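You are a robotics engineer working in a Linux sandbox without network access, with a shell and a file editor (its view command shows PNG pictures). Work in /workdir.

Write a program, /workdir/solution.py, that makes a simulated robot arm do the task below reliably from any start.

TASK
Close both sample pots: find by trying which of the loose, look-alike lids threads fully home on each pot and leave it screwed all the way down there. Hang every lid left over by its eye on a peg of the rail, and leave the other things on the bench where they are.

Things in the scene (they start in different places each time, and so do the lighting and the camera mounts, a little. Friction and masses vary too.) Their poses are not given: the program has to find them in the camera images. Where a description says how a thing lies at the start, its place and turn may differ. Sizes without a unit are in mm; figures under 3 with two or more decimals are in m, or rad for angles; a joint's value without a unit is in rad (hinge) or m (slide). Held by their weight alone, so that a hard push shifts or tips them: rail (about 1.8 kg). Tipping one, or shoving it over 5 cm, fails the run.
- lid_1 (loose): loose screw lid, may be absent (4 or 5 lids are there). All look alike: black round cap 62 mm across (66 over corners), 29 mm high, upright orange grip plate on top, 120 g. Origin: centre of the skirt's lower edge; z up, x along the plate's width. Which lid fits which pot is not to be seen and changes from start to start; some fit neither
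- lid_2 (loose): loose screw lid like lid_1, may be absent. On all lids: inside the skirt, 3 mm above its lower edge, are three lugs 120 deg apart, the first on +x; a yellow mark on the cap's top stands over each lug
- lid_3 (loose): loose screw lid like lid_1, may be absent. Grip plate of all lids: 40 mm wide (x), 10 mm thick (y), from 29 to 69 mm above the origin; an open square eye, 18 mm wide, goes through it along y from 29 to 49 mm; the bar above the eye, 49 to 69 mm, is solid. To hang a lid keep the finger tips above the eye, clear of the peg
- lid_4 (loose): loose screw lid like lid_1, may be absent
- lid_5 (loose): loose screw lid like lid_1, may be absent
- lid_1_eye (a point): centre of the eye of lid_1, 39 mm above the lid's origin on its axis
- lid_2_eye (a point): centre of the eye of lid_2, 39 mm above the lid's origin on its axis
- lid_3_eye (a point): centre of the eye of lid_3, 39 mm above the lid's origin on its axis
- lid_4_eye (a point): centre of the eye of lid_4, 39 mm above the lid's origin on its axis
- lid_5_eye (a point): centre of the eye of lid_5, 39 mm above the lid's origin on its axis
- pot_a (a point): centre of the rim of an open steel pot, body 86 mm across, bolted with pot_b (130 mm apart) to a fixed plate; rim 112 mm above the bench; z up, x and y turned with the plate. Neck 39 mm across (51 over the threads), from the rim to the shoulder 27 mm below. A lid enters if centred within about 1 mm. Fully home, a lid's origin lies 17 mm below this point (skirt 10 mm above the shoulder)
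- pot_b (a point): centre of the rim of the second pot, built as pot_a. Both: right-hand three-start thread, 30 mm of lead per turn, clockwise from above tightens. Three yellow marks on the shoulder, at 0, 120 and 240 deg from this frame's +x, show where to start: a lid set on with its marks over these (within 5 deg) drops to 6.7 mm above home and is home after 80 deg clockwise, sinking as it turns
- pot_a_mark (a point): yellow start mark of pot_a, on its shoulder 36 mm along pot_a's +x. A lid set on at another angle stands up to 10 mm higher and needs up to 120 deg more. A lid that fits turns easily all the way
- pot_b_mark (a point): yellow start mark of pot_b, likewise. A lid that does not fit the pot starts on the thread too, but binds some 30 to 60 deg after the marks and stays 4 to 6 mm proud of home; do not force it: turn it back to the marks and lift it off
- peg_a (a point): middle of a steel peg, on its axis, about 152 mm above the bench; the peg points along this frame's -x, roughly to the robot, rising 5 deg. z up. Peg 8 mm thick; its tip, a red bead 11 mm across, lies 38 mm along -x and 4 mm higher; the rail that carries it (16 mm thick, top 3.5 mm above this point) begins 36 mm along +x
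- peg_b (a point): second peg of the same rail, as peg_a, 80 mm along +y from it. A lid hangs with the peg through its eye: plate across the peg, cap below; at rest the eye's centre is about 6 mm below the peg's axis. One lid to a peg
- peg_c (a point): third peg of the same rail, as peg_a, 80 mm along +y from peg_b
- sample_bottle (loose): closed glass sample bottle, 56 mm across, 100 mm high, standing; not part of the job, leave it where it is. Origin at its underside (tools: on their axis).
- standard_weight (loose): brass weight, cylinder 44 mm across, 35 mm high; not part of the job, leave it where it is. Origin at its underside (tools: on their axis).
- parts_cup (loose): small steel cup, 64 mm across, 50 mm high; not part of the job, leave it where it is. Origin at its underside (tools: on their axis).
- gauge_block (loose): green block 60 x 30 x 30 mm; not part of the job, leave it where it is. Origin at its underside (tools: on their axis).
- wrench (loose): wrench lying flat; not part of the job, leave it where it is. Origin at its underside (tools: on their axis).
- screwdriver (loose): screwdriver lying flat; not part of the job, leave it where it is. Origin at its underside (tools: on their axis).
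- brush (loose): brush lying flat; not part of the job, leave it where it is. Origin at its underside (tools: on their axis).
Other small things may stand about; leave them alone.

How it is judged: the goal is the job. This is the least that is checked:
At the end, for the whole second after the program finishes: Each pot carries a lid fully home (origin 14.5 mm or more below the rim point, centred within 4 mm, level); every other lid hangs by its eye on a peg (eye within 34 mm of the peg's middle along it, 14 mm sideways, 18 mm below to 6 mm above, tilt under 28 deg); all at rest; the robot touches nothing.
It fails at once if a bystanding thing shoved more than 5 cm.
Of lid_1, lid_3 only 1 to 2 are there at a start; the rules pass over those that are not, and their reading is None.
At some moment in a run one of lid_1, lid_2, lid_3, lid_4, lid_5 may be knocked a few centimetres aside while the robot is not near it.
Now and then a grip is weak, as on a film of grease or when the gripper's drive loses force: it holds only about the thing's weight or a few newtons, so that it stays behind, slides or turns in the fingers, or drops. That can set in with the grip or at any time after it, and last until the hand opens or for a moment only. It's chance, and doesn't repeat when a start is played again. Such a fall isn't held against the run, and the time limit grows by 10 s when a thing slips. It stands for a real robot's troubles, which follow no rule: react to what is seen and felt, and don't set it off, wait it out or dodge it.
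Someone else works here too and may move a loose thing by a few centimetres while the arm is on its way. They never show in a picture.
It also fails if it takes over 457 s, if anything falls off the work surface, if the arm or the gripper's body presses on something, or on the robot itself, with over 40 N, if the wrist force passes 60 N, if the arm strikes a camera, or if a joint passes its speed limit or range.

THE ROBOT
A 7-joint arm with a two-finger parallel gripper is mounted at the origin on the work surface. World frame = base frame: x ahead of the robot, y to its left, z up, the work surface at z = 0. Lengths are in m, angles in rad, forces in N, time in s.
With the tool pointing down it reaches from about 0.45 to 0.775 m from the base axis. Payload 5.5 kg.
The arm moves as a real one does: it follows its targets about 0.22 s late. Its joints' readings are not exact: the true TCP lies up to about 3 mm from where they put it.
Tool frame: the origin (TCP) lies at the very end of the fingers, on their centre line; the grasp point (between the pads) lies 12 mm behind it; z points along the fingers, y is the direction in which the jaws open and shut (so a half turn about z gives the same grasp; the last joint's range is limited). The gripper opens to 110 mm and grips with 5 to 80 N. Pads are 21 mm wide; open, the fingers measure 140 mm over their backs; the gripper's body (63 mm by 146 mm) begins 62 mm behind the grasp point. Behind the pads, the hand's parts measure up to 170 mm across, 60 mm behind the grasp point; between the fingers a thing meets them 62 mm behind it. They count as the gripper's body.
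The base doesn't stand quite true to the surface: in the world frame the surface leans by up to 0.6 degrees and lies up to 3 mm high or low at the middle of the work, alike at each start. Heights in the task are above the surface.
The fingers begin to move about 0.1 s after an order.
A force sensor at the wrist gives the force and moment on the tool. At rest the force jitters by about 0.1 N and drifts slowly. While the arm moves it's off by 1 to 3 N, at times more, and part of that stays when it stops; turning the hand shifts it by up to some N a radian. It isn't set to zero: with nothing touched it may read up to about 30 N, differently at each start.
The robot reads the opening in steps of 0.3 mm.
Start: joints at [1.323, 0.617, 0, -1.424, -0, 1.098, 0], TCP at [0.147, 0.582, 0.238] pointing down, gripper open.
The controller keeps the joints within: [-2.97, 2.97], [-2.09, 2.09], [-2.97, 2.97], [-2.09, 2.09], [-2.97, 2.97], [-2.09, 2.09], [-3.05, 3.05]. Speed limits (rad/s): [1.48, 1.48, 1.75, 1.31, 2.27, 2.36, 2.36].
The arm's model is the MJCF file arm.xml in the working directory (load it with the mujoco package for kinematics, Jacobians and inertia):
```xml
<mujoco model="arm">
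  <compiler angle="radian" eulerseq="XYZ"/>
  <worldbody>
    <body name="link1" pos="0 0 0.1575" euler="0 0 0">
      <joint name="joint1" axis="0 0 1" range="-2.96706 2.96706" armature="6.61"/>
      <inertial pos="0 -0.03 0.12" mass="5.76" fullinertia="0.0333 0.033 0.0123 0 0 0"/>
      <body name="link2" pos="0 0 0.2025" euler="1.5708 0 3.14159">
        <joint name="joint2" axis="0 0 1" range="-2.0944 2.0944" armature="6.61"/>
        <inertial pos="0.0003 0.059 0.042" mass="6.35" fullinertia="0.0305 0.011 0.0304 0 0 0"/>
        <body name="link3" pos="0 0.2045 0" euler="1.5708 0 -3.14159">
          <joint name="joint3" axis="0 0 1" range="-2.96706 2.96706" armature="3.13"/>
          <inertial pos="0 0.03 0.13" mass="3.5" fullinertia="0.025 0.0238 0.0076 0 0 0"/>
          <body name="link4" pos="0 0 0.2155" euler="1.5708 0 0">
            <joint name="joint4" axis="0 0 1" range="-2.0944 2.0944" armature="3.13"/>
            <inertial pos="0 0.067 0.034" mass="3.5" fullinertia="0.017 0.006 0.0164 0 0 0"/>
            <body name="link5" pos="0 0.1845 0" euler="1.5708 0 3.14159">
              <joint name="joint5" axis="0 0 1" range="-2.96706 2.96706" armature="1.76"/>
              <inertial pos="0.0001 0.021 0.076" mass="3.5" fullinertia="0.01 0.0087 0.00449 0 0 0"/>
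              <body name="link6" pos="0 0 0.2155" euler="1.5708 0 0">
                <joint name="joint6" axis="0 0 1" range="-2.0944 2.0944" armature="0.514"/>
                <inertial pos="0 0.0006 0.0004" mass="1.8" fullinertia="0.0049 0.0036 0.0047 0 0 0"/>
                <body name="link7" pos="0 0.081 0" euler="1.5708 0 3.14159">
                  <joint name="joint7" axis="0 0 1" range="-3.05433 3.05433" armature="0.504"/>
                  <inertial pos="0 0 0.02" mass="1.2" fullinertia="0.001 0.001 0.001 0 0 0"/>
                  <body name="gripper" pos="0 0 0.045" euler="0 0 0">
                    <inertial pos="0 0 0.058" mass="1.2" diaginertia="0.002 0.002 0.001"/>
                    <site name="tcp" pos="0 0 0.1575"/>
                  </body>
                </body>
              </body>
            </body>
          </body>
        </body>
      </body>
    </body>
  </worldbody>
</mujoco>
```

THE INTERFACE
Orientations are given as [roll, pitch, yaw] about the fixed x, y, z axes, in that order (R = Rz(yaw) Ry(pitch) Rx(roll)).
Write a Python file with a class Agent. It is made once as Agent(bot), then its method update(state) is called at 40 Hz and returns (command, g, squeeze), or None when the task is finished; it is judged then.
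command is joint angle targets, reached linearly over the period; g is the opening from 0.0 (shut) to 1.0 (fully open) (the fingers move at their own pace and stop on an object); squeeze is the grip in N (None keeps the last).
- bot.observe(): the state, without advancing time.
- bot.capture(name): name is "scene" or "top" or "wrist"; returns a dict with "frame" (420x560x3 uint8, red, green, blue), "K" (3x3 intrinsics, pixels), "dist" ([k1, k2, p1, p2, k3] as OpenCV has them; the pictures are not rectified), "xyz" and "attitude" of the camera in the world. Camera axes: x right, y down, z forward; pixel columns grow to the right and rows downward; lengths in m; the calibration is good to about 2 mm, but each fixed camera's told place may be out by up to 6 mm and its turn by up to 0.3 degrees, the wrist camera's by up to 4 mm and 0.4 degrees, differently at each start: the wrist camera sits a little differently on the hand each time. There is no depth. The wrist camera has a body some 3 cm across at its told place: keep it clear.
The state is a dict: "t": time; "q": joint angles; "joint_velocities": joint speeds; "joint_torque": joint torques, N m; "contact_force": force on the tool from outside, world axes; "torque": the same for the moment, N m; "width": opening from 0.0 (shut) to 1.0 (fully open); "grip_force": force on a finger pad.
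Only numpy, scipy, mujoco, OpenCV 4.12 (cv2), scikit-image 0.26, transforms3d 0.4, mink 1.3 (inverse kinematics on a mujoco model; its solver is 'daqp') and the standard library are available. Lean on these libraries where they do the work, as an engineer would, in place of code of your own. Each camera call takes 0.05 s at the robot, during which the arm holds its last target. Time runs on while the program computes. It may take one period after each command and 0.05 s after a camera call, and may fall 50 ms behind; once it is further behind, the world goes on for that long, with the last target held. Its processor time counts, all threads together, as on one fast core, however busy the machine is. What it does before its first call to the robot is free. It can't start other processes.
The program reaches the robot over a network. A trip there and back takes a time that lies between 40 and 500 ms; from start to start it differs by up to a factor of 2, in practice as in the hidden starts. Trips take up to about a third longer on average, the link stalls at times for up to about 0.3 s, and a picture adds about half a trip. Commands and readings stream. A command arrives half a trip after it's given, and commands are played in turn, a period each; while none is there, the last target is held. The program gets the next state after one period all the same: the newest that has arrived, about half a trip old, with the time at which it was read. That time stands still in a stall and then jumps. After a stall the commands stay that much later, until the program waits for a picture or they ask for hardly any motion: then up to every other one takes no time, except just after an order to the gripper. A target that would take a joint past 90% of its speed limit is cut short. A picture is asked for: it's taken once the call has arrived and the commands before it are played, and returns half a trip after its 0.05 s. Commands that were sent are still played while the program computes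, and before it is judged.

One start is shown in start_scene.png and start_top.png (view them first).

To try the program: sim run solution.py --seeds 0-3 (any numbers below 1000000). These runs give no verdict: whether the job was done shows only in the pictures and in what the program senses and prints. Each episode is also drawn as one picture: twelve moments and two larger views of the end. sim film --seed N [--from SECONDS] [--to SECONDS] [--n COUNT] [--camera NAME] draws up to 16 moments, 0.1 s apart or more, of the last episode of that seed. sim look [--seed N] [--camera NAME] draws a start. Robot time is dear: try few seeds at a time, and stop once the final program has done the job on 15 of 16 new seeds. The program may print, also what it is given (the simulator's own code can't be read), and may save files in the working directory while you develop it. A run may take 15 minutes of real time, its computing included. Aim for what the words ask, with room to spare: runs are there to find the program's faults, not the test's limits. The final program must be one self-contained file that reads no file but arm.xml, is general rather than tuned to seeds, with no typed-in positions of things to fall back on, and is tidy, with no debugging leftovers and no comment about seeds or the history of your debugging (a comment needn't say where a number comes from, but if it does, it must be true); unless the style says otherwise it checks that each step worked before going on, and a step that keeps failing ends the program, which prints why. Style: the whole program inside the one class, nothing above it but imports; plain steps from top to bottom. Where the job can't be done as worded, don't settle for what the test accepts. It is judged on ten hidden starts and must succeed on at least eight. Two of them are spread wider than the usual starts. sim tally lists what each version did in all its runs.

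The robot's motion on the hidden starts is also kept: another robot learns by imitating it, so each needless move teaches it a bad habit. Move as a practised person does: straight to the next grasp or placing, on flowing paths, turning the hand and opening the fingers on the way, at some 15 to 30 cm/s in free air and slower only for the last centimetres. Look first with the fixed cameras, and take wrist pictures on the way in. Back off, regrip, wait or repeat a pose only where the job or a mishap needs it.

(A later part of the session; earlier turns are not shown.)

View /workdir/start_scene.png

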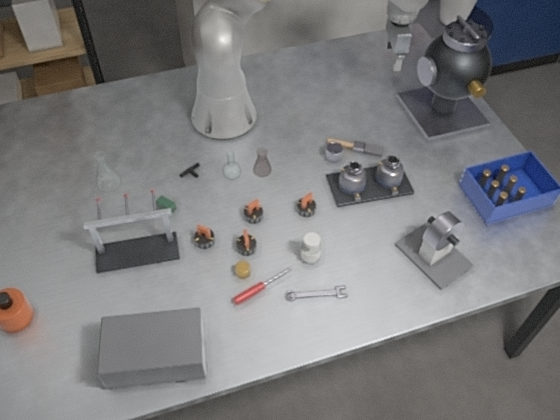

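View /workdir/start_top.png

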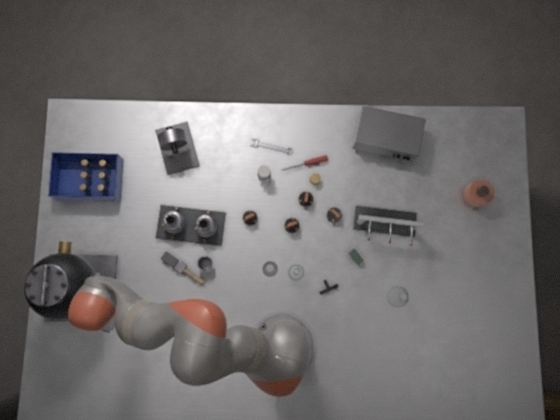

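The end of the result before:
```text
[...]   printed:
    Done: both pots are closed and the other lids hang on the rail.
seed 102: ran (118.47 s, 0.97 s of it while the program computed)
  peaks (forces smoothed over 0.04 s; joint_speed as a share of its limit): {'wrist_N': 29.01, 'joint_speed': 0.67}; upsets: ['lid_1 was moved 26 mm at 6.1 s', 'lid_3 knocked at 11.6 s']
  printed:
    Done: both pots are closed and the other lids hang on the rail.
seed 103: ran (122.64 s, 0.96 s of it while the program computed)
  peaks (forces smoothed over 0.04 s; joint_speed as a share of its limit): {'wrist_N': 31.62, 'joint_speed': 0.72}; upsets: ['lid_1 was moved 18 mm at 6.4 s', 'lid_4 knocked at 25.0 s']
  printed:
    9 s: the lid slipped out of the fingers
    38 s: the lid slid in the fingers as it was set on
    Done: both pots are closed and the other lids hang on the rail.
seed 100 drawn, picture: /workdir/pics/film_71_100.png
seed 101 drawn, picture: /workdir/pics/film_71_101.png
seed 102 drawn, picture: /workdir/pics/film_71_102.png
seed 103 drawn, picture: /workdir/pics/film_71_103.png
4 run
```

```bash
cd /workdir && cat > dev/ends.py <<'E'
import cv2,sys,numpy as np
ims=[]
for f in sys.argv[1:]:
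    im=cv2.imread(f); b=im[675:]; last=cv2.resize(im[450:675,900:][40:190,50:250],(600,450),interpolation=cv2.INTER_CUBIC)
    top=cv2.resize(b[110:335,700:1000+80],(760,450),interpolation=cv2.INTER_CUBIC)
    r=np.hstack([b[:,:600],top,last]); cv2.putText(r,f[-7:-4],(10,440),0,1,(0,255,255),2); ims.append(r)
cv2.imwrite('pics/a.png',np.vstack(ims))
E
python dev/ends.py pics/film_71_10[0-3].png
```

View /workdir/pics/a.png

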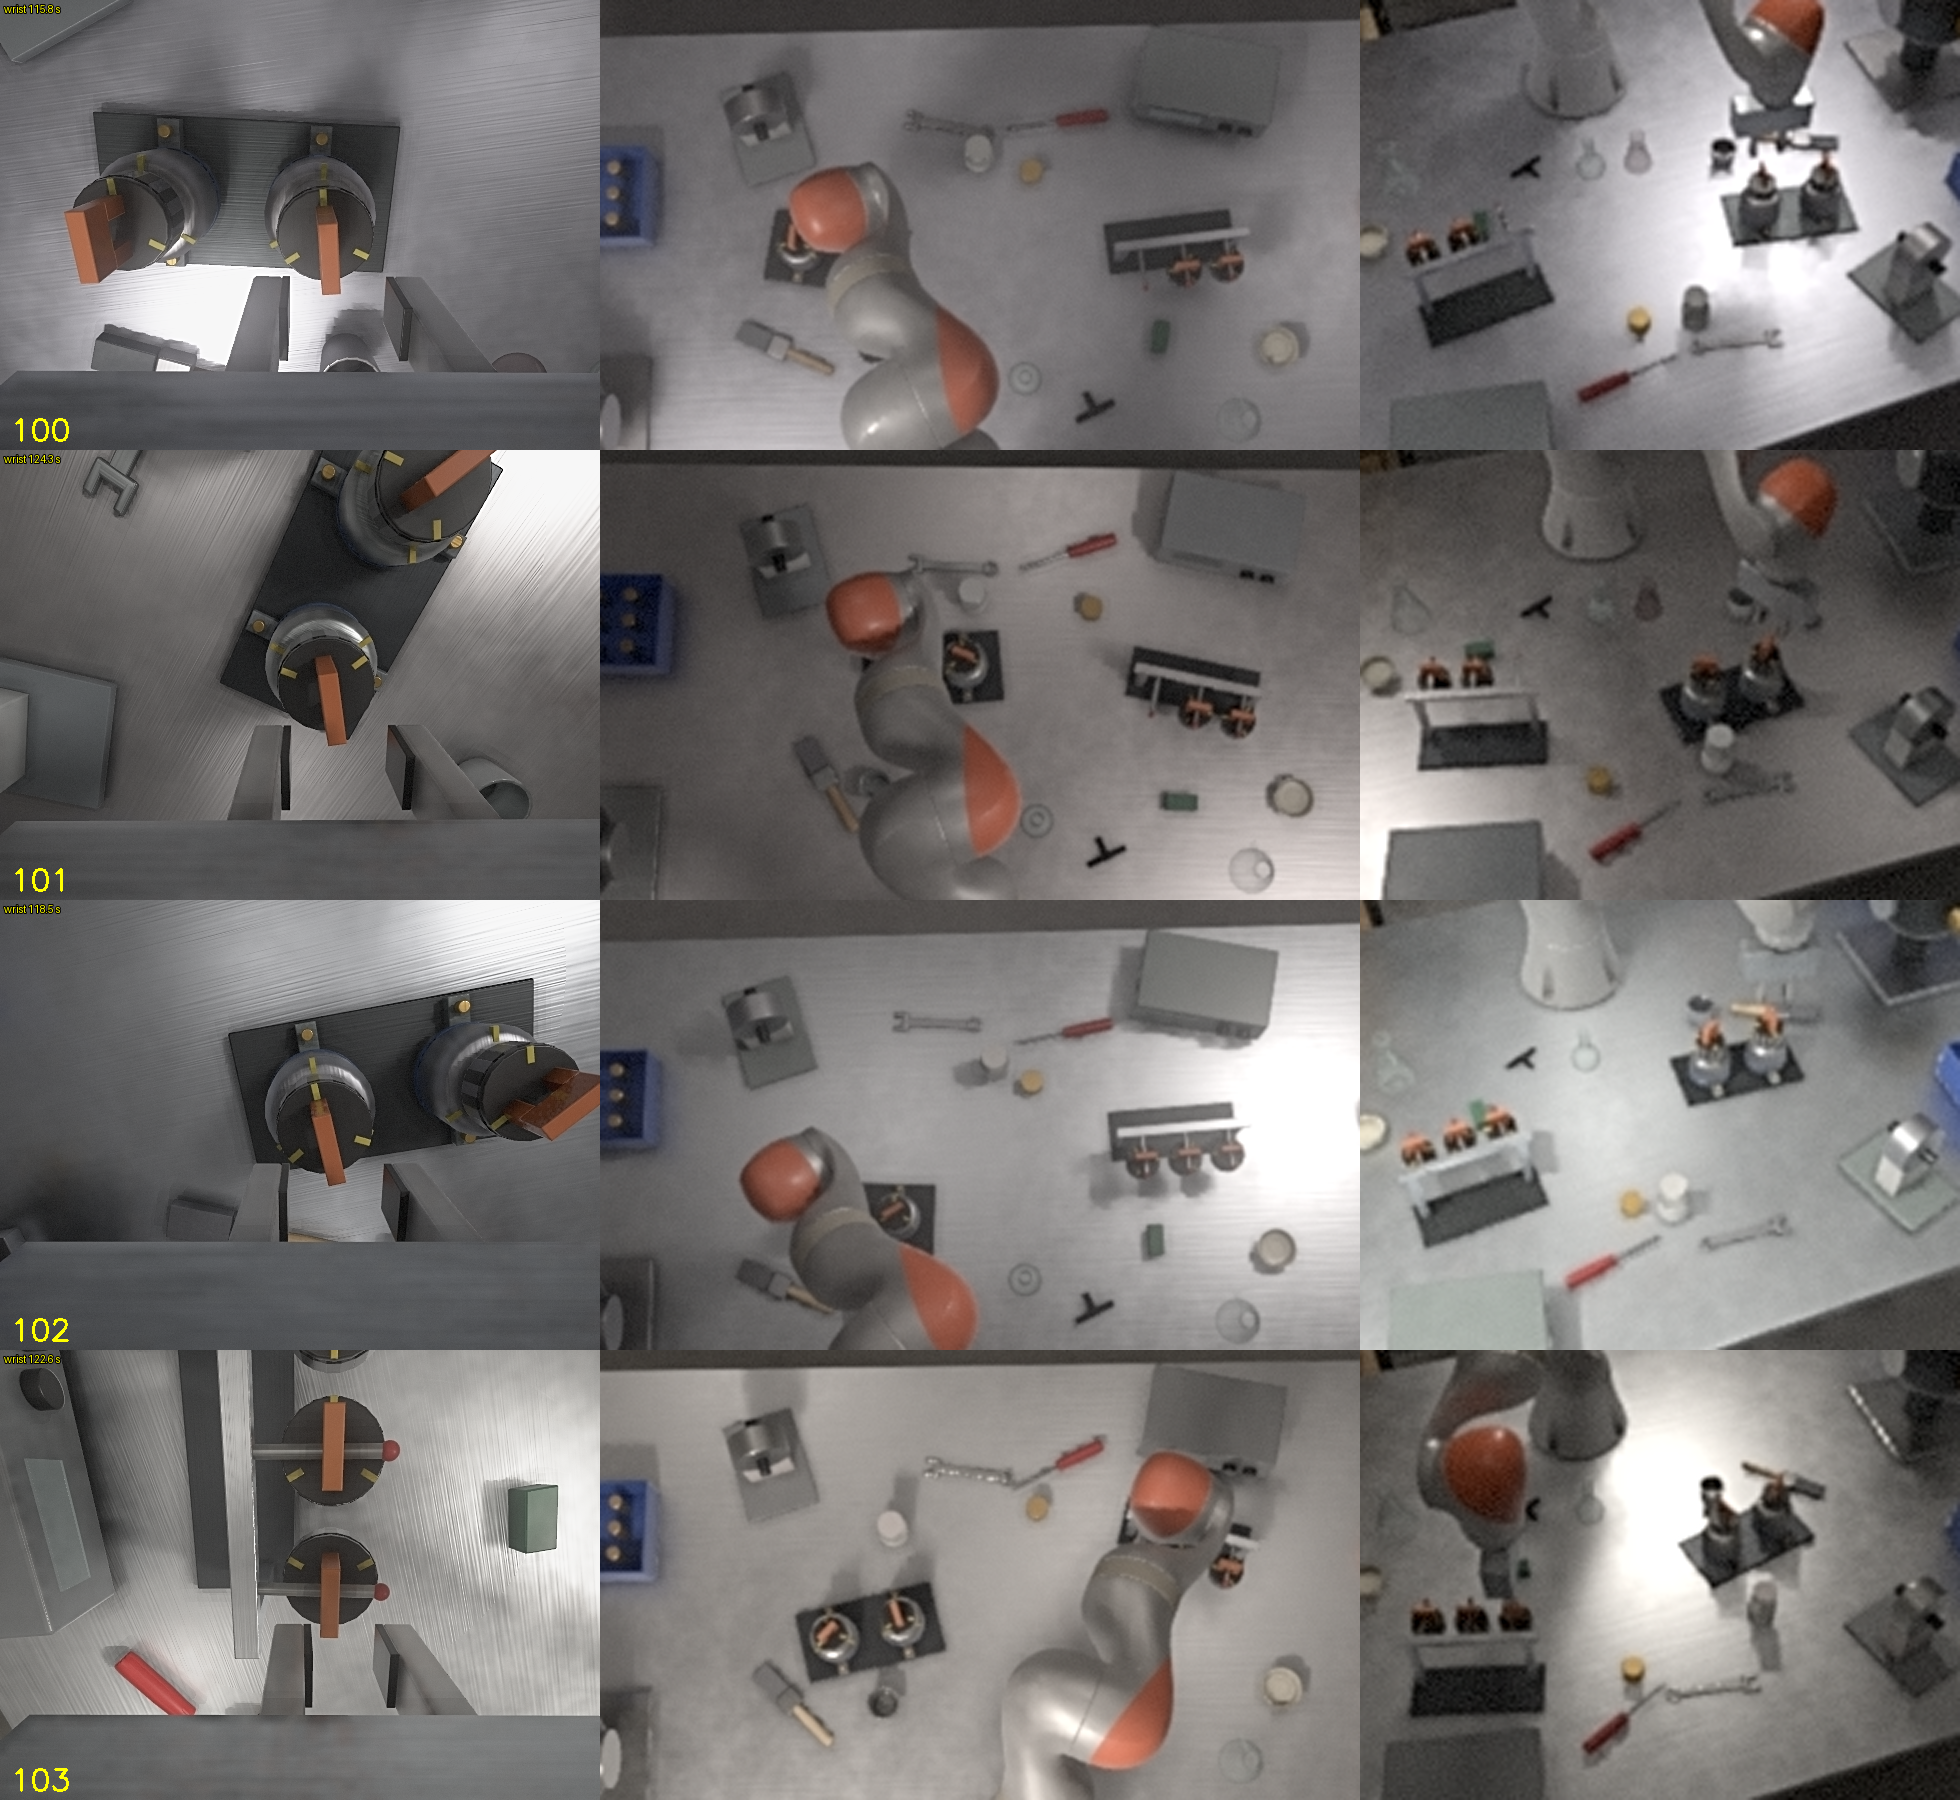

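```bash
cd /workdir && sed -n '488,800p' solution.py
```

```bash
cd /workdir && sed -n '800,1110p' solution.py
```

```text
                yield from self.travel(self.above(place, self.CRUISE), (self.above(place, 0.05), 0.18),
                                       (self.above(place, 0.018), 0.06))
                yield from self.set_down(lid, place, self.OPEN)
            except self.Mishap:
                yield from self.let_go(lid)

    def search(self, lid):
        """Take the arm out of the top camera's view and see where the bench has turned darker or redder."""
        yield from self.travel(self.start)
        view = yield from self.look("top")
        darker = np.log((self.first_view.rgb + 10) / (view.rgb + 10))
        change = cv2.GaussianBlur(np.maximum(darker[..., 1], 2 * (darker[..., 2] - darker[..., 0])), (0, 0), 3)
        change = self.plan_view(view, change, 0.03) * (abs(self.RADIUS - 0.58) < 0.27)
        pixels = self.project(view, np.dstack([self.GRID, np.full_like(self.RADIUS, 0.03)]))
        for plate in self.project(view, self.known_plates(lid)):
            change *= np.linalg.norm(pixels - plate, axis=2) > 14
        if change.max() < 0.15:
            raise self.Failed("a lid is not to be found")
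        lid.frame = self.frame([*self.GRID[np.unravel_index(change.argmax(), change.shape)], self.bench()])
        lid.tried = []  # it may be another lid than the one that was lost

    def free_spots(self, lid, near):
        """Places on the bench where a lid can stand and be gripped from above, near and roomy ones first."""
        balls = self.obstacles(but=lid)
        apart = np.linalg.norm(self.floor[:, None] - balls[:, :2], axis=2) - balls[:, 3]
        free = (apart > np.where(balls[:, 2] > 0.1, 0.09, 0.055)).all(1)
        if not free.any():
            raise self.Failed("there is no free place on the bench to set a lid down")
        cost = np.linalg.norm(self.floor - near, axis=1) - 2 * np.minimum(self.room, 0.08)
        return self.floor[free][np.argsort(cost[free])]

    # ------------------------------------------------------------------ room for the hand

    def obstacles(self, but=None):
        """Pots, rail, bottle and lids as balls [x, y, z, radius]."""
        def lid_balls(frame):
            return [np.r_[self.apply(frame, [0, 0, 0.012]), 0.034], np.r_[self.apply(frame, [0, 0, 0.05]), 0.028]]

        balls = [np.r_[spot, z, 0.028] for spot in self.bottles for z in (0.025, 0.05, 0.077)]
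        for pot in range(2):
            balls += [np.r_[self.rim(pot) - [0, 0, depth], 0.046] for depth in (0.044, 0.08)]
            if pot not in self.open_pots:
                balls += lid_balls(self.frame(self.rim(pot) - [0, 0, self.HOME]))
        for peg, middle in enumerate(self.PEGS):
            balls += [np.r_[self.apply(self.rail, middle + [x, 0, -self.PEG_RISE * x]), 0.006]
                      for x in np.arange(-0.038, 0.04, 0.008)]
            if peg not in self.free_pegs:
                balls += lid_balls(self.rail @ self.frame(middle + [-0.01, 0, -0.045]))
        balls += [np.r_[self.apply(self.rail, [0.044, y, -0.004]), 0.011] for y in np.arange(-0.115, 0.116, 0.01)]
        balls += [np.r_[self.apply(self.rail, [0.05, y, -z]), 0.014]
                  for y in (-0.105, 0.105) for z in np.arange(0.02, 0.15, 0.02)]
        for lid in self.others(but) if but else []:
            balls += lid_balls(lid.frame)
        return np.array(balls)

    def clear(self, poses, opening, balls, held=None):
        """Whether hand and held lid pass through the poses within reach, off the bench and touching no ball."""
        back = opening / 2 + 0.02
        parts = np.array([[[-0.013, -back, -0.074], [0.013, back, 0]],  # fingers
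                          [[-0.032, -0.074, -0.16], [0.032, 0.074, -0.072]],  # body
                          [[-0.085, -0.003, -0.156], [0, 0.034, -0.12]],  # camera
                          [[-0.065, -0.065, -0.36], [0.065, 0.065, -0.16]]])  # wrist
        for start, end in zip(poses, poses[1:]):
            count = int(np.linalg.norm(end[:3] - start[:3]) / 0.015 + abs(end - start)[3:].max() / 0.15) + 2
            for pose in np.linspace(start, end, count):
                hand = self.tool(pose)
                shoulder_to_wrist = np.linalg.norm(self.apply(hand, [0, 0, -0.2835]) - [0, 0, 0.36])
                if not 0.415 < shoulder_to_wrist < 0.81:
                    return False
                lowest = hand[2, 3] + (parts * hand[2, :3]).min(1).sum(1) - self.bench()
                if (lowest < [0.004, 0.035, 0.035, 0.06]).any():  # low things lie about
                    return False
                centres = ((balls[:, :3] - hand[:3, 3]) @ hand[:3, :3])[:, None]
                gaps = np.linalg.norm(centres - np.clip(centres, parts[:, 0], parts[:, 1]), axis=2)
                if held is not None:
                    gaps = np.c_[gaps, np.linalg.norm(centres[:, 0] - self.apply(held, [0, 0, 0.015]), axis=1) - 0.033]
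                if (gaps - balls[:, 3:]).min() < 0.008:
                    return False
        return True

    def solvable(self, poses):
        q = self.q
        for start, end in zip([self.pose, *poses], poses):
            for pose in np.linspace(start, end, 6)[1:]:
                q = self.solve(pose, q, 4)
                if np.linalg.norm(self.reach.compute_error(self.arm)) > 0.003:
                    return False
        return True

    # ------------------------------------------------------------------ moving

    def travel(self, goal, *then, short=0.0, speed=FAST):
        """Go to the goal over whatever is in between, and on through the legs `then`; or stop `short` of it."""
        balls, share = self.obstacles(), np.linspace(0, 1, 41)
        line = self.pose + share[:, None] * (goal - self.pose)
        apart = np.linalg.norm(line[:, None, :2] - balls[:, :2], axis=2) - balls[:, 3]
        tops = balls[:, 2] + balls[:, 3] + 0.022
        hanging = 0 if self.held is None else self.held[2, 3]
        need = np.maximum(np.where(apart < 0.045, tops + hanging, 0), np.where(apart < 0.095, tops - 0.072, 0)).max(1)
        need = np.maximum(need, min(goal[2], self.CRUISE + hanging))
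        need[[0, -1]] = np.maximum(need[[0, -1]], [self.pose[2], goal[2]])
        corners = [0]
        while corners[-1] < 40:  # a string pulled taut over the heights needed
            i = corners[-1]
            corners.append(40 - np.argmax(np.round((need[i + 1:] - need[i]) / (share[i + 1:] - share[i]), 6)[::-1]))
        last = max(1, round(40 * (1 - short / max(np.linalg.norm((goal - self.pose)[:2]), 1e-6))))
        line[:, 2] = np.interp(share, share[corners], need[corners])
        line[:last + 1, 3:] = np.linspace(self.pose[3:], goal[3:], last + 1)
        yield from self.move(*[(line[i], speed) for i in corners if i < last], (line[last], speed), *then)

    def path(self, *legs):
        """A pose for each period along the legs (pose, speed), with the corners and ends eased."""
        poses, times = [self.pose], [0.0]
        for pose, speed in legs:
            change = pose - poses[-1]
            poses.append(pose)
            duration = max(np.linalg.norm(change[:3]) / speed, abs(change[3]) / self.TURN, abs(change[4]) / 0.7, 1e-4)
            times.append(times[-1] + duration)
        window = np.hanning(17) / np.hanning(17).sum()
        clock = np.arange(-14, times[-1] / self.DT + 15) * self.DT
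        return np.transpose([np.convolve(np.interp(clock, times, values), window, "valid")
                             for values in np.transpose(poses)])

    def move(self, *legs):
        for pose in self.path(*legs):
            yield from self.step(pose)

    def step(self, pose):
        if self.held is not None and self.dropped():
            raise self.Mishap("the lid slipped out of the fingers")
        start, goal = self.q, self.solve(pose, self.q, 2)
        if abs(goal - start).max() > 0.25:
            raise self.Failed("the arm can't reach where it has to go")
        periods = max(1, int(np.ceil(np.max(abs(goal - start) / (0.85 * self.JOINT_SPEED * self.DT)))))
        self.pose = pose
        for self.q in np.linspace(start, goal, periods + 1)[1:]:
            yield

    def wait(self, seconds):
        for _ in range(round(seconds / self.DT)):
            yield

    def solve(self, pose, q, rounds):
        self.arm.update(q)
        self.reach.set_target(mink.SE3.from_matrix(self.tool(pose)))
        for _ in range(rounds):
            velocity = mink.solve_ik(self.arm, [self.reach, self.elbow_up], 1.0, "daqp", 1e-6, limits=self.limits)
            self.arm.integrate_inplace(velocity, 1.0)
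        return self.arm.q.copy()

    def yaws_in_range(self, spot, yaws, turn=0.0):
        """Those of the yaws that the last joint reaches, also after a clockwise turn; the nearest first."""
        yaws = (np.asarray(yaws)[:, None] + 2 * np.pi * np.arange(-2, 3)).ravel()
        joint7 = np.pi + np.arctan2(spot[1], spot[0]) - yaws
        return sorted(yaws[(abs(joint7) < 2.95) & (abs(joint7 + turn) < 2.95)], key=lambda yaw: abs(yaw - self.pose[3]))

    def nearest_yaw(self, spot, yaws):
        return self.yaws_in_range(spot, yaws)[0]

    def carry_pose(self, spot, yaw):
        """Pose that holds the lid upright with its origin at the spot."""
        pose = np.r_[0, 0, 0, yaw, np.arctan2(self.held[0, 2], -self.held[2, 2])]
        pose[:3] = spot - self.tool(pose)[:3, :3] @ self.held[:3, 3]
        return pose

    @staticmethod
    def above(pose, height):
        return pose + [0, 0, height, 0, 0]

    def backed(self, pose, distance):
        return pose - np.r_[distance * self.tool(pose)[:3, 2], 0, 0]

    # ------------------------------------------------------------------ feeling

    def measured_pose(self):
        q = self.state["q"]
        self.arm.update(q)
        hand = self.arm.get_transform_frame_to_world("tcp", "site").as_matrix()
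        rough = np.pi + q[0] - q[6]
        yaw = rough + (self.yaw_of(hand) - rough + np.pi) % (2 * np.pi) - np.pi
        return np.r_[hand[:3, 3], yaw, np.arcsin(hand[2, 0])]

    def width(self):
        return self.state["width"] * self.STROKE

    def dropped(self):
        return self.width() < 0.75 * self.held_width

    def tare(self):
        self.unloaded_force, self.unloaded_torque = self.state["contact_force"].copy(), self.state["torque"].copy()

    def force(self):
        return self.state["contact_force"] - self.unloaded_force

    def torque(self):
        return self.state["torque"] - self.unloaded_torque

    # ------------------------------------------------------------------ the top camera

    def survey(self):
        """Find pots, rail, lids and bottle, and the free parts of the bench."""
        self.mount = np.linalg.inv(self.tool(self.pose)) @ self.snap("wrist").told
        view = self.first_view = self.snap("top")
        self.stand, self.rail = self.fixtures(view)
        self.lids = self.standing_lids(view)
        if len(self.lids) < 2:
            raise self.Failed("the top camera does not see the lids")
        from_lids = np.min([np.linalg.norm(self.GRID - lid.frame[:2, 3], axis=2) for lid in self.lids], axis=0)
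        self.bottles = self.pale_discs(view, from_lids < 0.2)
        smooth = cv2.GaussianBlur(self.plan_view(view, np.log(view.rgb + 10), 0.02), (0, 0), 1.0)
        clutter = (cv2.morphologyEx(smooth, cv2.MORPH_GRADIENT, np.ones((3, 3))).max(2) > 0.09) & (from_lids > 0.052)
        room = ndimage.distance_transform_edt(~clutter) * self.CELL
        free = ((room > 0.044) & (from_lids < 0.14) & (abs(self.RADIUS - 0.585) < 0.15))[::3, ::3]
        self.floor, self.room = self.GRID[::3, ::3][free], room[::3, ::3][free]

    def fixtures(self, view):
        """Frames of the pots' stand and of the rail."""
        box, ring = self.box, self.ring
        r, g, _ = cv2.split(view.rgb)
        light, red = np.log(view.rgb.mean(2) + 10), np.clip((r - g) / (r + 10), 0, 1)
        bench, allowed = self.plan_view(view, light, 0.01), abs(self.RADIUS - 0.6) < 0.22

        def dark_plate(x, y):
            return (box(x, y, 0.082, 0.148) & ~box(x, y, 0.072, 0.138),
                    box(x, y, 0.066, 0.132) & ring(x, abs(y) - 0.065, 0.055, 1))

        def dark_mouths(x, y):
            return ring(x, abs(y) - 0.065, 0.024, 0.04), ring(x, abs(y) - 0.065, 0, 0.014)

        def dark_foot(x, y):
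            return box(x - 0.062, y, 0.066, 0.14) & ~box(x - 0.062, y, 0.054, 0.128), box(x - 0.062, y, 0.047, 0.12)

        def bright_bar(x, y):
            return box(x - 0.044, y, 0.007, 0.11), box(x - 0.044, y, 0.024, 0.11) & (abs(x - 0.044) > 0.012)

        def red_beads(x, y):
            return ring(x + 0.038, np.minimum(abs(y), abs(abs(y) - 0.08)), 0, 0.007), box(x + 0.038, y, 0.02, 0.1)

        def best(name, height, yaws, *layers):
            score, yaw = self.match(layers, np.radians(yaws), 0.19)
            cell = np.unravel_index(np.argmax(score * allowed), score.shape)
            if score[cell] < 0.5:
                raise self.Failed(f"the top camera does not see the {name}")
            return self.frame([*self.GRID[cell], height], yaw=yaw[cell])

        stand = best("pots", 0.112, np.arange(-90, 90, 5), (bench, dark_plate),
                     (self.plan_view(view, light, 0.1), dark_mouths))
        allowed &= np.linalg.norm(self.GRID - stand[:2, 3], axis=2) > 0.15
        rail = best("rail", 0.152, np.arange(-76, 77, 4), (bench, dark_foot),
                    (self.plan_view(view, light, 0.155), bright_bar), (self.plan_view(view, 5 * red, 0.156), red_beads))
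        return stand, rail

    def standing_lids(self, view):
        """Orange bars across dark discs."""
        def dark_cap(x, y):
            return self.ring(x, y, 0.038, 0.05), self.ring(x, y, 0, 0.029) & (abs(y) > 0.011)

        def bright_plate(x, y):
            return self.box(x, y, 0.02, 0.005), self.box(x, y, 0.016, 0.018) & (abs(y) > 0.009)

        r, g, b = cv2.split(view.rgb)
        yaws = np.radians(np.arange(-90, 90, 10))
        disc, _ = self.match([(self.plan_view(view, np.log(view.rgb.mean(2) + 10), 0.025), dark_cap)], yaws, 0.052)
        bar, yaw = self.match([(self.plan_view(view, np.log(r + 10), 0.066), bright_plate)], yaws, 0.03)
        red, yellow = (cv2.GaussianBlur(self.plan_view(view, colour / (r + 10), 0.055), (0, 0), 2)
                       for colour in (r - g, g - b))
        orange = (red > 0.06) & (yellow > 0.15 * red) & (yellow < 0.85 * red)
        in_reach = (abs(self.RADIUS - 0.58) < 0.24) & (self.GRID[..., 0] > 0.22)
        score = (disc + bar) * (orange & in_reach & (bar > 0.2) & (disc > 0.25))
        return [SimpleNamespace(frame=self.frame([*self.GRID[i, j], 0], yaw=yaw[i, j]), tried=[], mishaps=0, put_off=0)
                for i, j in np.argwhere((score == ndimage.maximum_filter(score, 21)) & (score > 0.6))]

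    def pale_discs(self, view, allowed):
        """Places that look like the bottle's cap: a round edge about an even, colourless middle."""
        top = self.plan_view(view, view.rgb, 0.1)
        slope_x, slope_y = np.gradient(cv2.GaussianBlur(np.log(top.mean(2) + 10), (0, 0), 0.7))
        edge = (slope_x + 1j * slope_y) ** 2  # squared, so that it does not matter which side is the brighter
        edge /= abs(edge) + 0.012 ** 2
        x, y = self.CELL * np.mgrid[-8:9, -8:9]
        rim, middle = self.ring(x, y, 0.022, 0.030), self.ring(x, y, 0, 0.017)
        score = ndimage.correlate(edge, rim / rim.sum() * np.exp(2j * np.arctan2(y, x))).real
        score -= 0.7 * ndimage.correlate(abs(edge), middle / middle.sum())
        score *= allowed & (top[..., 2] > 0.85 * top[..., 0]) & (top[..., 2] > 0.7 * np.median(top))
        return self.GRID[(score == ndimage.maximum_filter(score, 15)) & (score > 0.335)]

    def stray_lids(self):
        """A last look for lids that are neither on a pot nor on a peg."""
        view = self.snap("top")
        homes = np.r_[self.apply(self.stand, self.RIMS + [0, 0, 0.03]), self.apply(self.rail, self.PEGS)]
        self.arm.update(self.q)
        joints = self.arm.data.xpos[1:]
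        arm = np.linspace(joints[:-1], joints[1:], 4).reshape(-1, 3)  # it has orange parts too
        pixels, margins = self.project(view, np.r_[homes, arm]), np.repeat([12, 40], [len(homes), len(arm)])

        def apart(lid):
            return np.linalg.norm(pixels - self.project(view, lid.frame[:3, 3] + [0, 0, 0.05]), axis=1)

        return [lid for lid in self.standing_lids(view) if (apart(lid) > margins).all()]

    def plan_view(self, view, image, height):
        pixels = self.project(view, np.dstack([self.GRID, np.full_like(self.RADIUS, height)]))
        return cv2.remap(image, pixels.astype(np.float32), None, cv2.INTER_LINEAR, borderMode=cv2.BORDER_REPLICATE)

    def match(self, layers, yaws, size):
        """Best score and yaw at each cell. A layer is an image and a pattern of its high and low regions."""
        cells = round(size / self.CELL)
        u, v = self.CELL * np.mgrid[-cells:cells + 1, -cells:cells + 1]
        scores = np.zeros((len(yaws), *self.RADIUS.shape), np.float32)
        for score, yaw in zip(scores, yaws):
            for image, pattern in layers:
                high, low = pattern(np.cos(yaw) * u + np.sin(yaw) * v, np.cos(yaw) * v - np.sin(yaw) * u)
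                score += cv2.filter2D(image, -1, (high / high.sum() - low / low.sum()).astype(np.float32))
        return scores.max(0), yaws[scores.argmax(0)]
```

```text
        return scores.max(0), yaws[scores.argmax(0)]

    @staticmethod
    def box(x, y, half_x, half_y):
        return (abs(x) < half_x) & (abs(y) < half_y)

    @staticmethod
    def ring(x, y, inner, outer):
        return (np.hypot(x, y) >= inner) & (np.hypot(x, y) < outer)

    # ------------------------------------------------------------------ the wrist camera

    def refine_pots(self, view, reach=0.008, least=2):
        """Take in the pots' marks that this view shows whole. Returns whether there were enough."""
        marks, lens = self.apply(self.stand, self.POT_MARKS), self.camera(view)[:3, 3]
        at_rim = marks + (lens - marks) * 0.027 / (lens - marks)[:, 2:]
        past_neck = np.linalg.norm((at_rim - self.apply(self.stand, self.RIMS).repeat(3, 0))[:, :2], axis=1) > 0.029
        bolts = self.project(view, self.apply(self.stand, self.BOLTS))
        off_bolts = np.linalg.norm(self.project(view, marks)[:, None] - bolts, axis=2).min(1) > 17
        pairs = [(j, blob) for j, blob in self.pair_up(view, view.marks, marks, reach)
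                 if past_neck[j] and off_bolts[j] and j // 3 in self.open_pots]
        if len(pairs) >= least:
            del self.mark_views[4:-4]
            self.mark_views.append(self.sighting(view, self.POT_MARKS, pairs))
            self.calibrate(view)
        return len(pairs) >= least

    def calibrate(self, view):
        """Fit the pots' frame and the camera's seat on the hand to the marks seen so far, this view's above all."""
        def misfit(x):
            stand, fix = self.frame(x[:3], *x[3:6]), self.frame(x[6:9], *x[9:])
            errors = [(self.project(old, self.apply(stand, points), old.told @ fix) - pixels).ravel()
                      / (0.3 if old is view else 0.5) for old, points, pixels in self.mark_views]
            off_centre = self.apply(self.mount @ fix, np.reshape(self.gripped_bars, (-1, 3)))[:, 1]  # jaws centre a lid
            priors = np.r_[(x[2] - 0.112) / 0.005, x[3:5] / 0.006, x[6:9] / 0.003, x[9:] / 0.006]
            return np.r_[np.concatenate(errors), off_centre / 0.0003, priors]

        start = np.r_[self.unframe(self.stand), self.unframe(self.camera_fix)]
        x = least_squares(misfit, start, loss="soft_l1", x_scale=0.003, ftol=1e-4).x
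        self.stand, self.camera_fix = self.frame(x[:3], *x[3:6]), self.frame(x[6:9], *x[9:])

    def refine_rail(self, view):
        """Fit the rail's frame to the beads, above all to those in this view. Returns whether any is seen."""
        pairs = self.pair_up(view, view.beads, self.apply(self.rail, self.BEADS), 0.035, (70, 135))
        if not pairs:
            return False
        self.bead_views = self.bead_views[-3:] + [self.sighting(view, self.BEADS, pairs)]
        start = self.unframe(self.rail)[[0, 1, 2, 5]]

        def misfit(x):
            errors = [(self.project(old, self.apply(self.frame(x[:3], yaw=x[3]), points)) - pixels).ravel()
                      / (0.5 if old is view else 3) for old, points, pixels in self.bead_views]
            return np.r_[np.concatenate(errors), (x[2] - start[2]) / 0.002, (x[3] - start[3]) / 0.03]

        x = least_squares(misfit, start, loss="soft_l1", x_scale=0.003, ftol=1e-4).x
        self.rail = self.frame(x[:3], yaw=x[3])
        return True

    def known_plates(self, lid):
        """Where the plates of the other lids are: on the bench, on pots and on pegs."""
        plates = [self.apply(other.frame, [0, 0, 0.055]) for other in self.others(lid)]
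        plates += [self.rim(pot) + [0, 0, 0.04] for pot in range(2) if pot not in self.open_pots]
        plates += [self.apply(self.rail, self.PEGS[peg] + [-0.007, 0, 0.01])
                   for peg in range(3) if peg not in self.free_pegs]
        return np.reshape(plates, (-1, 3))

    def find_lid(self, view, lid):
        """Locate the lid, standing or toppled, at the nearest plate not accounted for. Returns whether it was found."""
        known = self.known_plates(lid)
        blobs = [blob for blob in view.plates if 200 < self.locate(view, blob, 0.04)[1] < 5000
                 and all(np.linalg.norm(self.locate(view, blob, spot[2])[0] - spot) > 0.025 for spot in known)]
        expected = lid.frame[:3, 3] + [0, 0, 0.055]
        blobs.sort(key=lambda blob: np.linalg.norm(self.locate(view, blob, expected[2])[0] - expected))
        for blob in blobs[:3]:
            seated = self.stand[2, 3] - self.HOME + self.SEAT
            pot = self.pot_under(self.locate(view, blob, seated + 0.055)[0] - [0, 0, 0.045], 0.05)
            stances = [(self.bench(), 0.0015, 0.005), (self.bench() + 0.005, 0.005, 0.15)]  # flat, or on an edge
            if pot is not None:  # on the thread, or cocked on the rim
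                stances = [(seated, 0.004, 0.05), (seated + 0.008, 0.006, 0.2, self.rim(pot))] + stances
            for stance in stances:
                found = self.standing_at(view, blob, *stance)
                if found is not None:
                    break
            else:
                found = self.toppled_at(view, blob)
            if found is not None:
                lid.frame = found
                return True
        return False

    def standing_at(self, view, blob, floor, rise, lean, foot=None):
        """Frame of a lid with its plate at the patch and its origin at about the floor height, or None.

        The lid stands upright, or leans from the foot to the patch, give or take rise (m) and lean (rad).
        """
        slack = [0.02, 0.02, rise, lean, lean, 1.0]
        spot, _ = self.locate(view, blob, floor + 0.055)
        outline = self.outline(view, spot)
        base = self.frame([*(spot if foot is None else foot)[:2], floor])
        base[:3, :3] = Rotation.align_vectors(spot - base[:3, 3], [0, 0, 1])[0].as_matrix()
        guesses = [base @ self.frame(yaw=yaw) for yaw in np.arange(12) * np.pi / 12]
        guess = min(guesses, key=lambda guess: abs(self.outside(view, outline, guess)).mean())
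        rough = self.fit_lid(view, outline, [], guess, slack)
        options = [(self.pair_up(view, view.marks, self.apply(option, self.LID_MARKS), 0.007, (30, 68)), option)
                   for option in (rough, rough @ self.frame(yaw=np.pi))]
        pairs, rough = max(options, key=lambda option: len(option[0]))
        x, y, *_, yaw = self.unframe(np.linalg.inv(base) @ rough)
        found = self.fit_lid(view, outline, pairs, base @ self.frame([x, y, 0], yaw=yaw), slack)
        miss = np.median(abs(self.outside(view, outline, found)))
        return found if pairs and miss < 1.0 else None

    def toppled_at(self, view, blob):
        """Frame of a lid on its side whose cap covers dark pixels and whose plate covers orange ones, or None."""
        corner = np.maximum(blob.centre.astype(int) - 120, 0)
        window = np.s_[corner[1]:corner[1] + 240, corner[0]:corner[0] + 240]
        orange, light = -np.ones(view.rgb.shape[:2]), cv2.GaussianBlur(view.rgb.mean(2)[window], (0, 0), 1.5)
        orange[tuple(blob.pixels.T[::-1])] = 1
        orange = orange[window]
        dark = np.where(orange > 0, -1, np.clip(4 * (0.68 - light / np.median(light)), -1, 1))
        lens = self.camera(view)[:3, 3]

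        def lying(x):  # place of the cap's middle, then bearing, tip and spin of its axis
            frame = np.eye(4)
            frame[:3, :3] = Rotation.from_euler("ZYZ", x[2:]).as_matrix()
            lowest = self.apply(frame, np.r_[self.CAP, self.PLATE])[:, 2].min()
            frame[:3, 3] = *(x[:2] - 0.015 * frame[:2, 2]), self.bench() - lowest
            return frame

        def draw(x):  # 1 for the cap, 2 for the plate
            frame, drawn = lying(x), np.zeros(dark.shape, np.uint8)
            layers = [(1, self.CAP), (2, self.PLATE)]
            plate_in_front = (lens - self.apply(frame, [0, 0, 0.029])) @ frame[:3, 2] > 0
            for label, points in layers if plate_in_front else layers[::-1]:
                pixels = 8 * (self.project(view, self.apply(frame, points)) - corner)
                cv2.fillConvexPoly(drawn, cv2.convexHull(pixels.astype(np.int32)), label, shift=3)
            return drawn

        def cost(x):
            drawn = draw(x)
            return -dark[drawn == 1].sum() - 2 * orange[drawn == 2].sum()

        spot, _ = self.locate(view, blob, self.bench() + 0.02)
        rests = (2.18, np.pi / 2), (1.57, 0), (1.57, 0.8), (1.57, 1.57), (1.57, -0.8)
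        starts = [np.r_[spot[:2] - 0.035 * self.heading(bearing), bearing, rest]
                  for bearing in np.arange(18) * np.pi / 9 for rest in rests]
        steps = np.r_[np.zeros((1, 5)), np.diag([0.008, 0.008, 0.2, 0.2, 0.4])]
        fits = [minimize(cost, start, method="Nelder-Mead", options={"initial_simplex": start + steps, "maxfev": 160})
                for start in sorted(starts, key=cost)[:4]]
        best = min(fits, key=lambda fit: fit.fun).x
        drawn = draw(best)
        overlap = ((drawn == 2) & (orange > 0)).sum() / ((drawn == 2) | (orange > 0)).sum()
        convincing = overlap > 0.5 and overlap + dark[drawn == 1].mean() > 1.03
        return lying(best) if convincing and np.cos(best[3]) < 0.5 else None

    def hangs_on(self, view, peg):
        guess = self.rail @ self.frame(self.PEGS[peg] + [-0.007, 0, -0.045], yaw=np.pi / 2)
        bar = self.apply(guess, [0, 0, 0.055])
        for spot, size in (self.locate(view, blob, bar[2]) for blob in view.plates):
            if size > 200 and np.linalg.norm(spot - bar) < 0.025:
                outline = self.outline(view, spot)
                found = self.fit_lid(view, outline, [], guess, [0.003, 0.02, 0.002, 0.1, 0.1, 0.1])
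                miss = np.median(abs(self.outside(view, outline, found)))
                return miss < 1.5 and abs(found[2, 3] - guess[2, 3]) < 0.015
        return False

    def outline(self, view, spot):
        """Points round the orange plate at the spot."""
        near = [blob.pixels for blob in view.plates
                if np.linalg.norm(self.locate(view, blob, spot[2])[0] - spot) < 0.025]
        hull = cv2.convexHull(np.vstack(near).astype(np.float32))[:, 0]
        hull = np.r_[hull, hull[:1]]
        length = np.r_[0, np.cumsum(np.linalg.norm(np.diff(hull, axis=0), axis=1))]
        along = np.linspace(0, length[-1], 48, endpoint=False)
        return np.transpose([np.interp(along, length, side) for side in hull.T])

    def outside(self, view, outline, frame):
        """How many pixels each outline point lies outside the plate of a lid with this frame."""
        corners = self.project(view, self.apply(frame, self.PLATE))
        corners = corners[cv2.convexHull(corners.astype(np.float32), returnPoints=False)[:, 0]]
        edges = np.roll(corners, -1, 0) - corners
        normals = edges[:, ::-1] * [1, -1] / np.linalg.norm(edges, axis=1, keepdims=True)
        return np.max(outline @ normals.T - (corners * normals).sum(1), axis=1)

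    def fit_lid(self, view, outline, pairs, guess, slack):
        """The lid's frame that best explains the plate's outline and the paired marks, near the guess."""
        _, marks, pixels = self.sighting(view, self.LID_MARKS, pairs)

        def misfit(x):
            frame = self.nudged(guess, x)
            errors = self.project(view, self.apply(frame, marks)) - pixels
            return np.r_[self.outside(view, outline, frame) / 3, errors.ravel() / 0.4, x / slack]

        fit = least_squares(misfit, np.zeros(6), loss="soft_l1", x_scale=[0.001] * 3 + [0.03] * 3, ftol=1e-3)
        return self.nudged(guess, fit.x)

    def check_hold(self, view):
        """Measure how the lid sits in the hand, from its marks and the near top edge of its plate."""
        hand = view.told @ np.linalg.inv(self.mount)
        guess = hand @ self.held
        pairs = self.pair_up(view, view.marks, self.apply(guess, self.LID_MARKS), 0.011, (30, 64))
        pairs = [(j, blob) for j, blob in pairs if self.apply(self.held, self.LID_MARKS[j])[0] < 0]  # camera side
        if not pairs:
            raise self.Mishap("the lid is not in its place in the hand")
        shortest = min(blob.length for _, blob in pairs)
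        pairs = [(j, blob) for j, blob in pairs if blob.length < 1.08 * shortest]  # not run together with a pot's mark
        _, marks, pixels = self.sighting(view, self.LID_MARKS, pairs)
        edge = [-0.0197 * np.sign(self.held[0, 0]), 0, 0.0687]
        shift = (pixels - self.project(view, self.apply(guess, marks))).mean(0)
        edge_row = self.edge_near(view, *(self.project(view, self.apply(guess, edge)) + shift).astype(int))

        def moved(x):
            return self.nudged(guess, [x[0], x[1], x[2], 0, x[3], 0])

        def misfit(x):
            return np.r_[(self.project(view, self.apply(moved(x), marks)) - pixels).ravel() / 0.3,
                         self.project(view, self.apply(moved(x), edge))[1] - edge_row,
                         x / [0.002, 0.003, 0.0008, 0.015]]

        fit = least_squares(misfit, np.zeros(4), loss="soft_l1", x_scale=[0.001] * 3 + [0.02], ftol=1e-4)
        seen = np.linalg.inv(self.camera(view)) @ moved(fit.x)
        self.held = self.mount @ self.camera_fix @ seen
        slid, pitch = self.apply(self.held, [0, 0, self.GRIP_Z])[2], np.arcsin(self.held[0, 2])
        doubt = 0.0035 if self.gripped_bars else 0.008  # at first the camera's seat is not known
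        if abs(fit.x[0]) > doubt or not -0.003 < slid < 0.007 or abs(pitch) > np.radians(4):
            raise self.Mishap("the lid has shifted in the fingers")
        self.gripped_bars = self.gripped_bars[-2:] + [self.apply(seen, [0, 0, 0.03])]
        if self.open_pots and not self.refine_pots(view):
            self.calibrate(view)
        self.held = self.mount @ self.camera_fix @ seen

    @staticmethod
    def edge_near(view, column, row):
        """Sub-pixel row of the strongest level edge near a pixel."""
        strip = np.log(view.rgb[row - 9:row + 15, column - 7:column + 8].mean(1) + 10)
        jumps = np.sum(np.diff(strip, axis=0) ** 2, axis=1)
        peak = np.argmax(np.convolve(jumps, [1, 1, 1], "valid")[1:-1]) + 2
        return row - 8.5 + np.average(np.arange(peak - 2, peak + 3), weights=jumps[peak - 2:peak + 3])

    # ------------------------------------------------------------------ pictures

    def look(self, name="wrist"):
        """A picture, once the lagging arm has slowed enough not to blur it."""
        yield from self.wait(0.2)
        return self.snap(name)

    def snap(self, name):
        """An undistorted, white-balanced picture, with the coloured patches in it."""
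        shot = self.bot.capture(name)
        self.state = self.bot.observe()
        rgb = cv2.undistort(shot["frame"].astype(np.float32), shot["K"], shot["dist"])
        lit = rgb[::4, ::4].reshape(-1, 3)
        lit = lit[(lit.min(1) > 20) & (lit.max(1) < 240)]
        rgb /= np.median(lit / lit.mean(1, keepdims=True), axis=0)
        told = self.frame(shot["xyz"], *shot["attitude"])
        view = SimpleNamespace(rgb=rgb, K=shot["K"], told=told, wrist=name == "wrist")
        if view.wrist:
            r, g, b = cv2.split(cv2.GaussianBlur(rgb, (0, 0), 0.6))
            red, yellow = r - g, g - b
            hue = red / np.maximum(yellow, 1)
            yellows = self.blobs(yellow - 0.45 * red, (yellow > 0.07 * (g + 40)) & (hue < 0.8) & (hue > -0.4), hue)
            view.marks = [blob for blob in yellows if blob.length > 1.41 * blob.breadth]
            view.beads = self.blobs(red, (red > 0.15 * (r + 20)) & (yellow < 0.2 * red))
            view.plates = self.blobs(red, (red > 0.11 * (r + 20)) & (yellow > 0.2 * red) & (yellow < 0.85 * red))
        return view

    @staticmethod
    def blobs(strength, gate, hue=None):
        """Patches within the gate, cut at half their strength, with sub-pixel centres."""
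        peak = np.maximum(cv2.dilate(strength, np.ones((7, 7))), 1)
        labels, _ = ndimage.label(gate & (strength > 0.5 * peak))
        cover = np.clip(2 * strength / peak - 0.5, 0, 1)
        found = []
        for index, box in enumerate(ndimage.find_objects(labels), 1):
            box = tuple(slice(max(side.start - 1, 0), side.stop + 1) for side in box)
            inside = labels[box] == index
            if hue is not None and inside.sum() >= 15:  # cut off a mark's mirror image in the orange plate
                core = inside & (strength[box] > 0.8 * strength[box][inside].max())
                inside &= hue[box] < np.median(hue[box][core]) + 0.22
            if inside.sum() >= 15:
                corner = np.array([box[1].start, box[0].start])
                weight = cover[box] * cv2.dilate(inside.astype(np.uint8), np.ones((3, 3)))
                pixels = corner + np.argwhere(inside)[:, ::-1]
                breadth, length = np.sqrt(12 * np.linalg.eigvalsh(np.cov(pixels.T)) + 1e-6)
                found.append(SimpleNamespace(centre=corner + ndimage.center_of_mass(weight)[::-1], area=weight.sum(),
                                             pixels=pixels, length=length, breadth=breadth))
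        return found

    def camera(self, view):
        return view.told @ self.camera_fix if view.wrist else view.told

    def project(self, view, points, camera=None):
        camera = self.camera(view) if camera is None else camera
        rays = (points - camera[:3, 3]) @ camera[:3, :3] @ view.K.T
        return rays[..., :2] / rays[..., 2:]

    def locate(self, view, blob, height):
        """Place and size (mm2) of a patch, if it lies at this height."""
        camera = self.camera(view)
        ray = camera[:3, :3] @ np.linalg.solve(view.K, np.r_[blob.centre, 1])
        depth = (height - camera[2, 3]) / ray[2]
        return camera[:3, 3] + depth * ray, blob.area * (1e3 * depth / view.K[0, 0]) ** 2

    def pair_up(self, view, blobs, points, reach, sizes=(38, 64)):
        """Pairs (index of point, patch) under the common shift, within reach, that pairs the most."""
        located = [(blob, *self.locate(view, blob, points[:, 2].mean())) for blob in blobs]
        located = [(blob, spot) for blob, spot, size in located if sizes[0] < size < sizes[1]]
        shifts = np.reshape([spot for _, spot in located], (-1, 1, 3))[..., :2] - points[:, :2]
        best = []
        for shift in sorted(shifts[np.linalg.norm(shifts, axis=2) < reach], key=np.linalg.norm):
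            miss = np.linalg.norm(shifts - shift, axis=2)
            pairs = [(j, located[i][0]) for j, i in enumerate(miss.argmin(0)) if miss[i, j] < min(reach, 0.011)]
```

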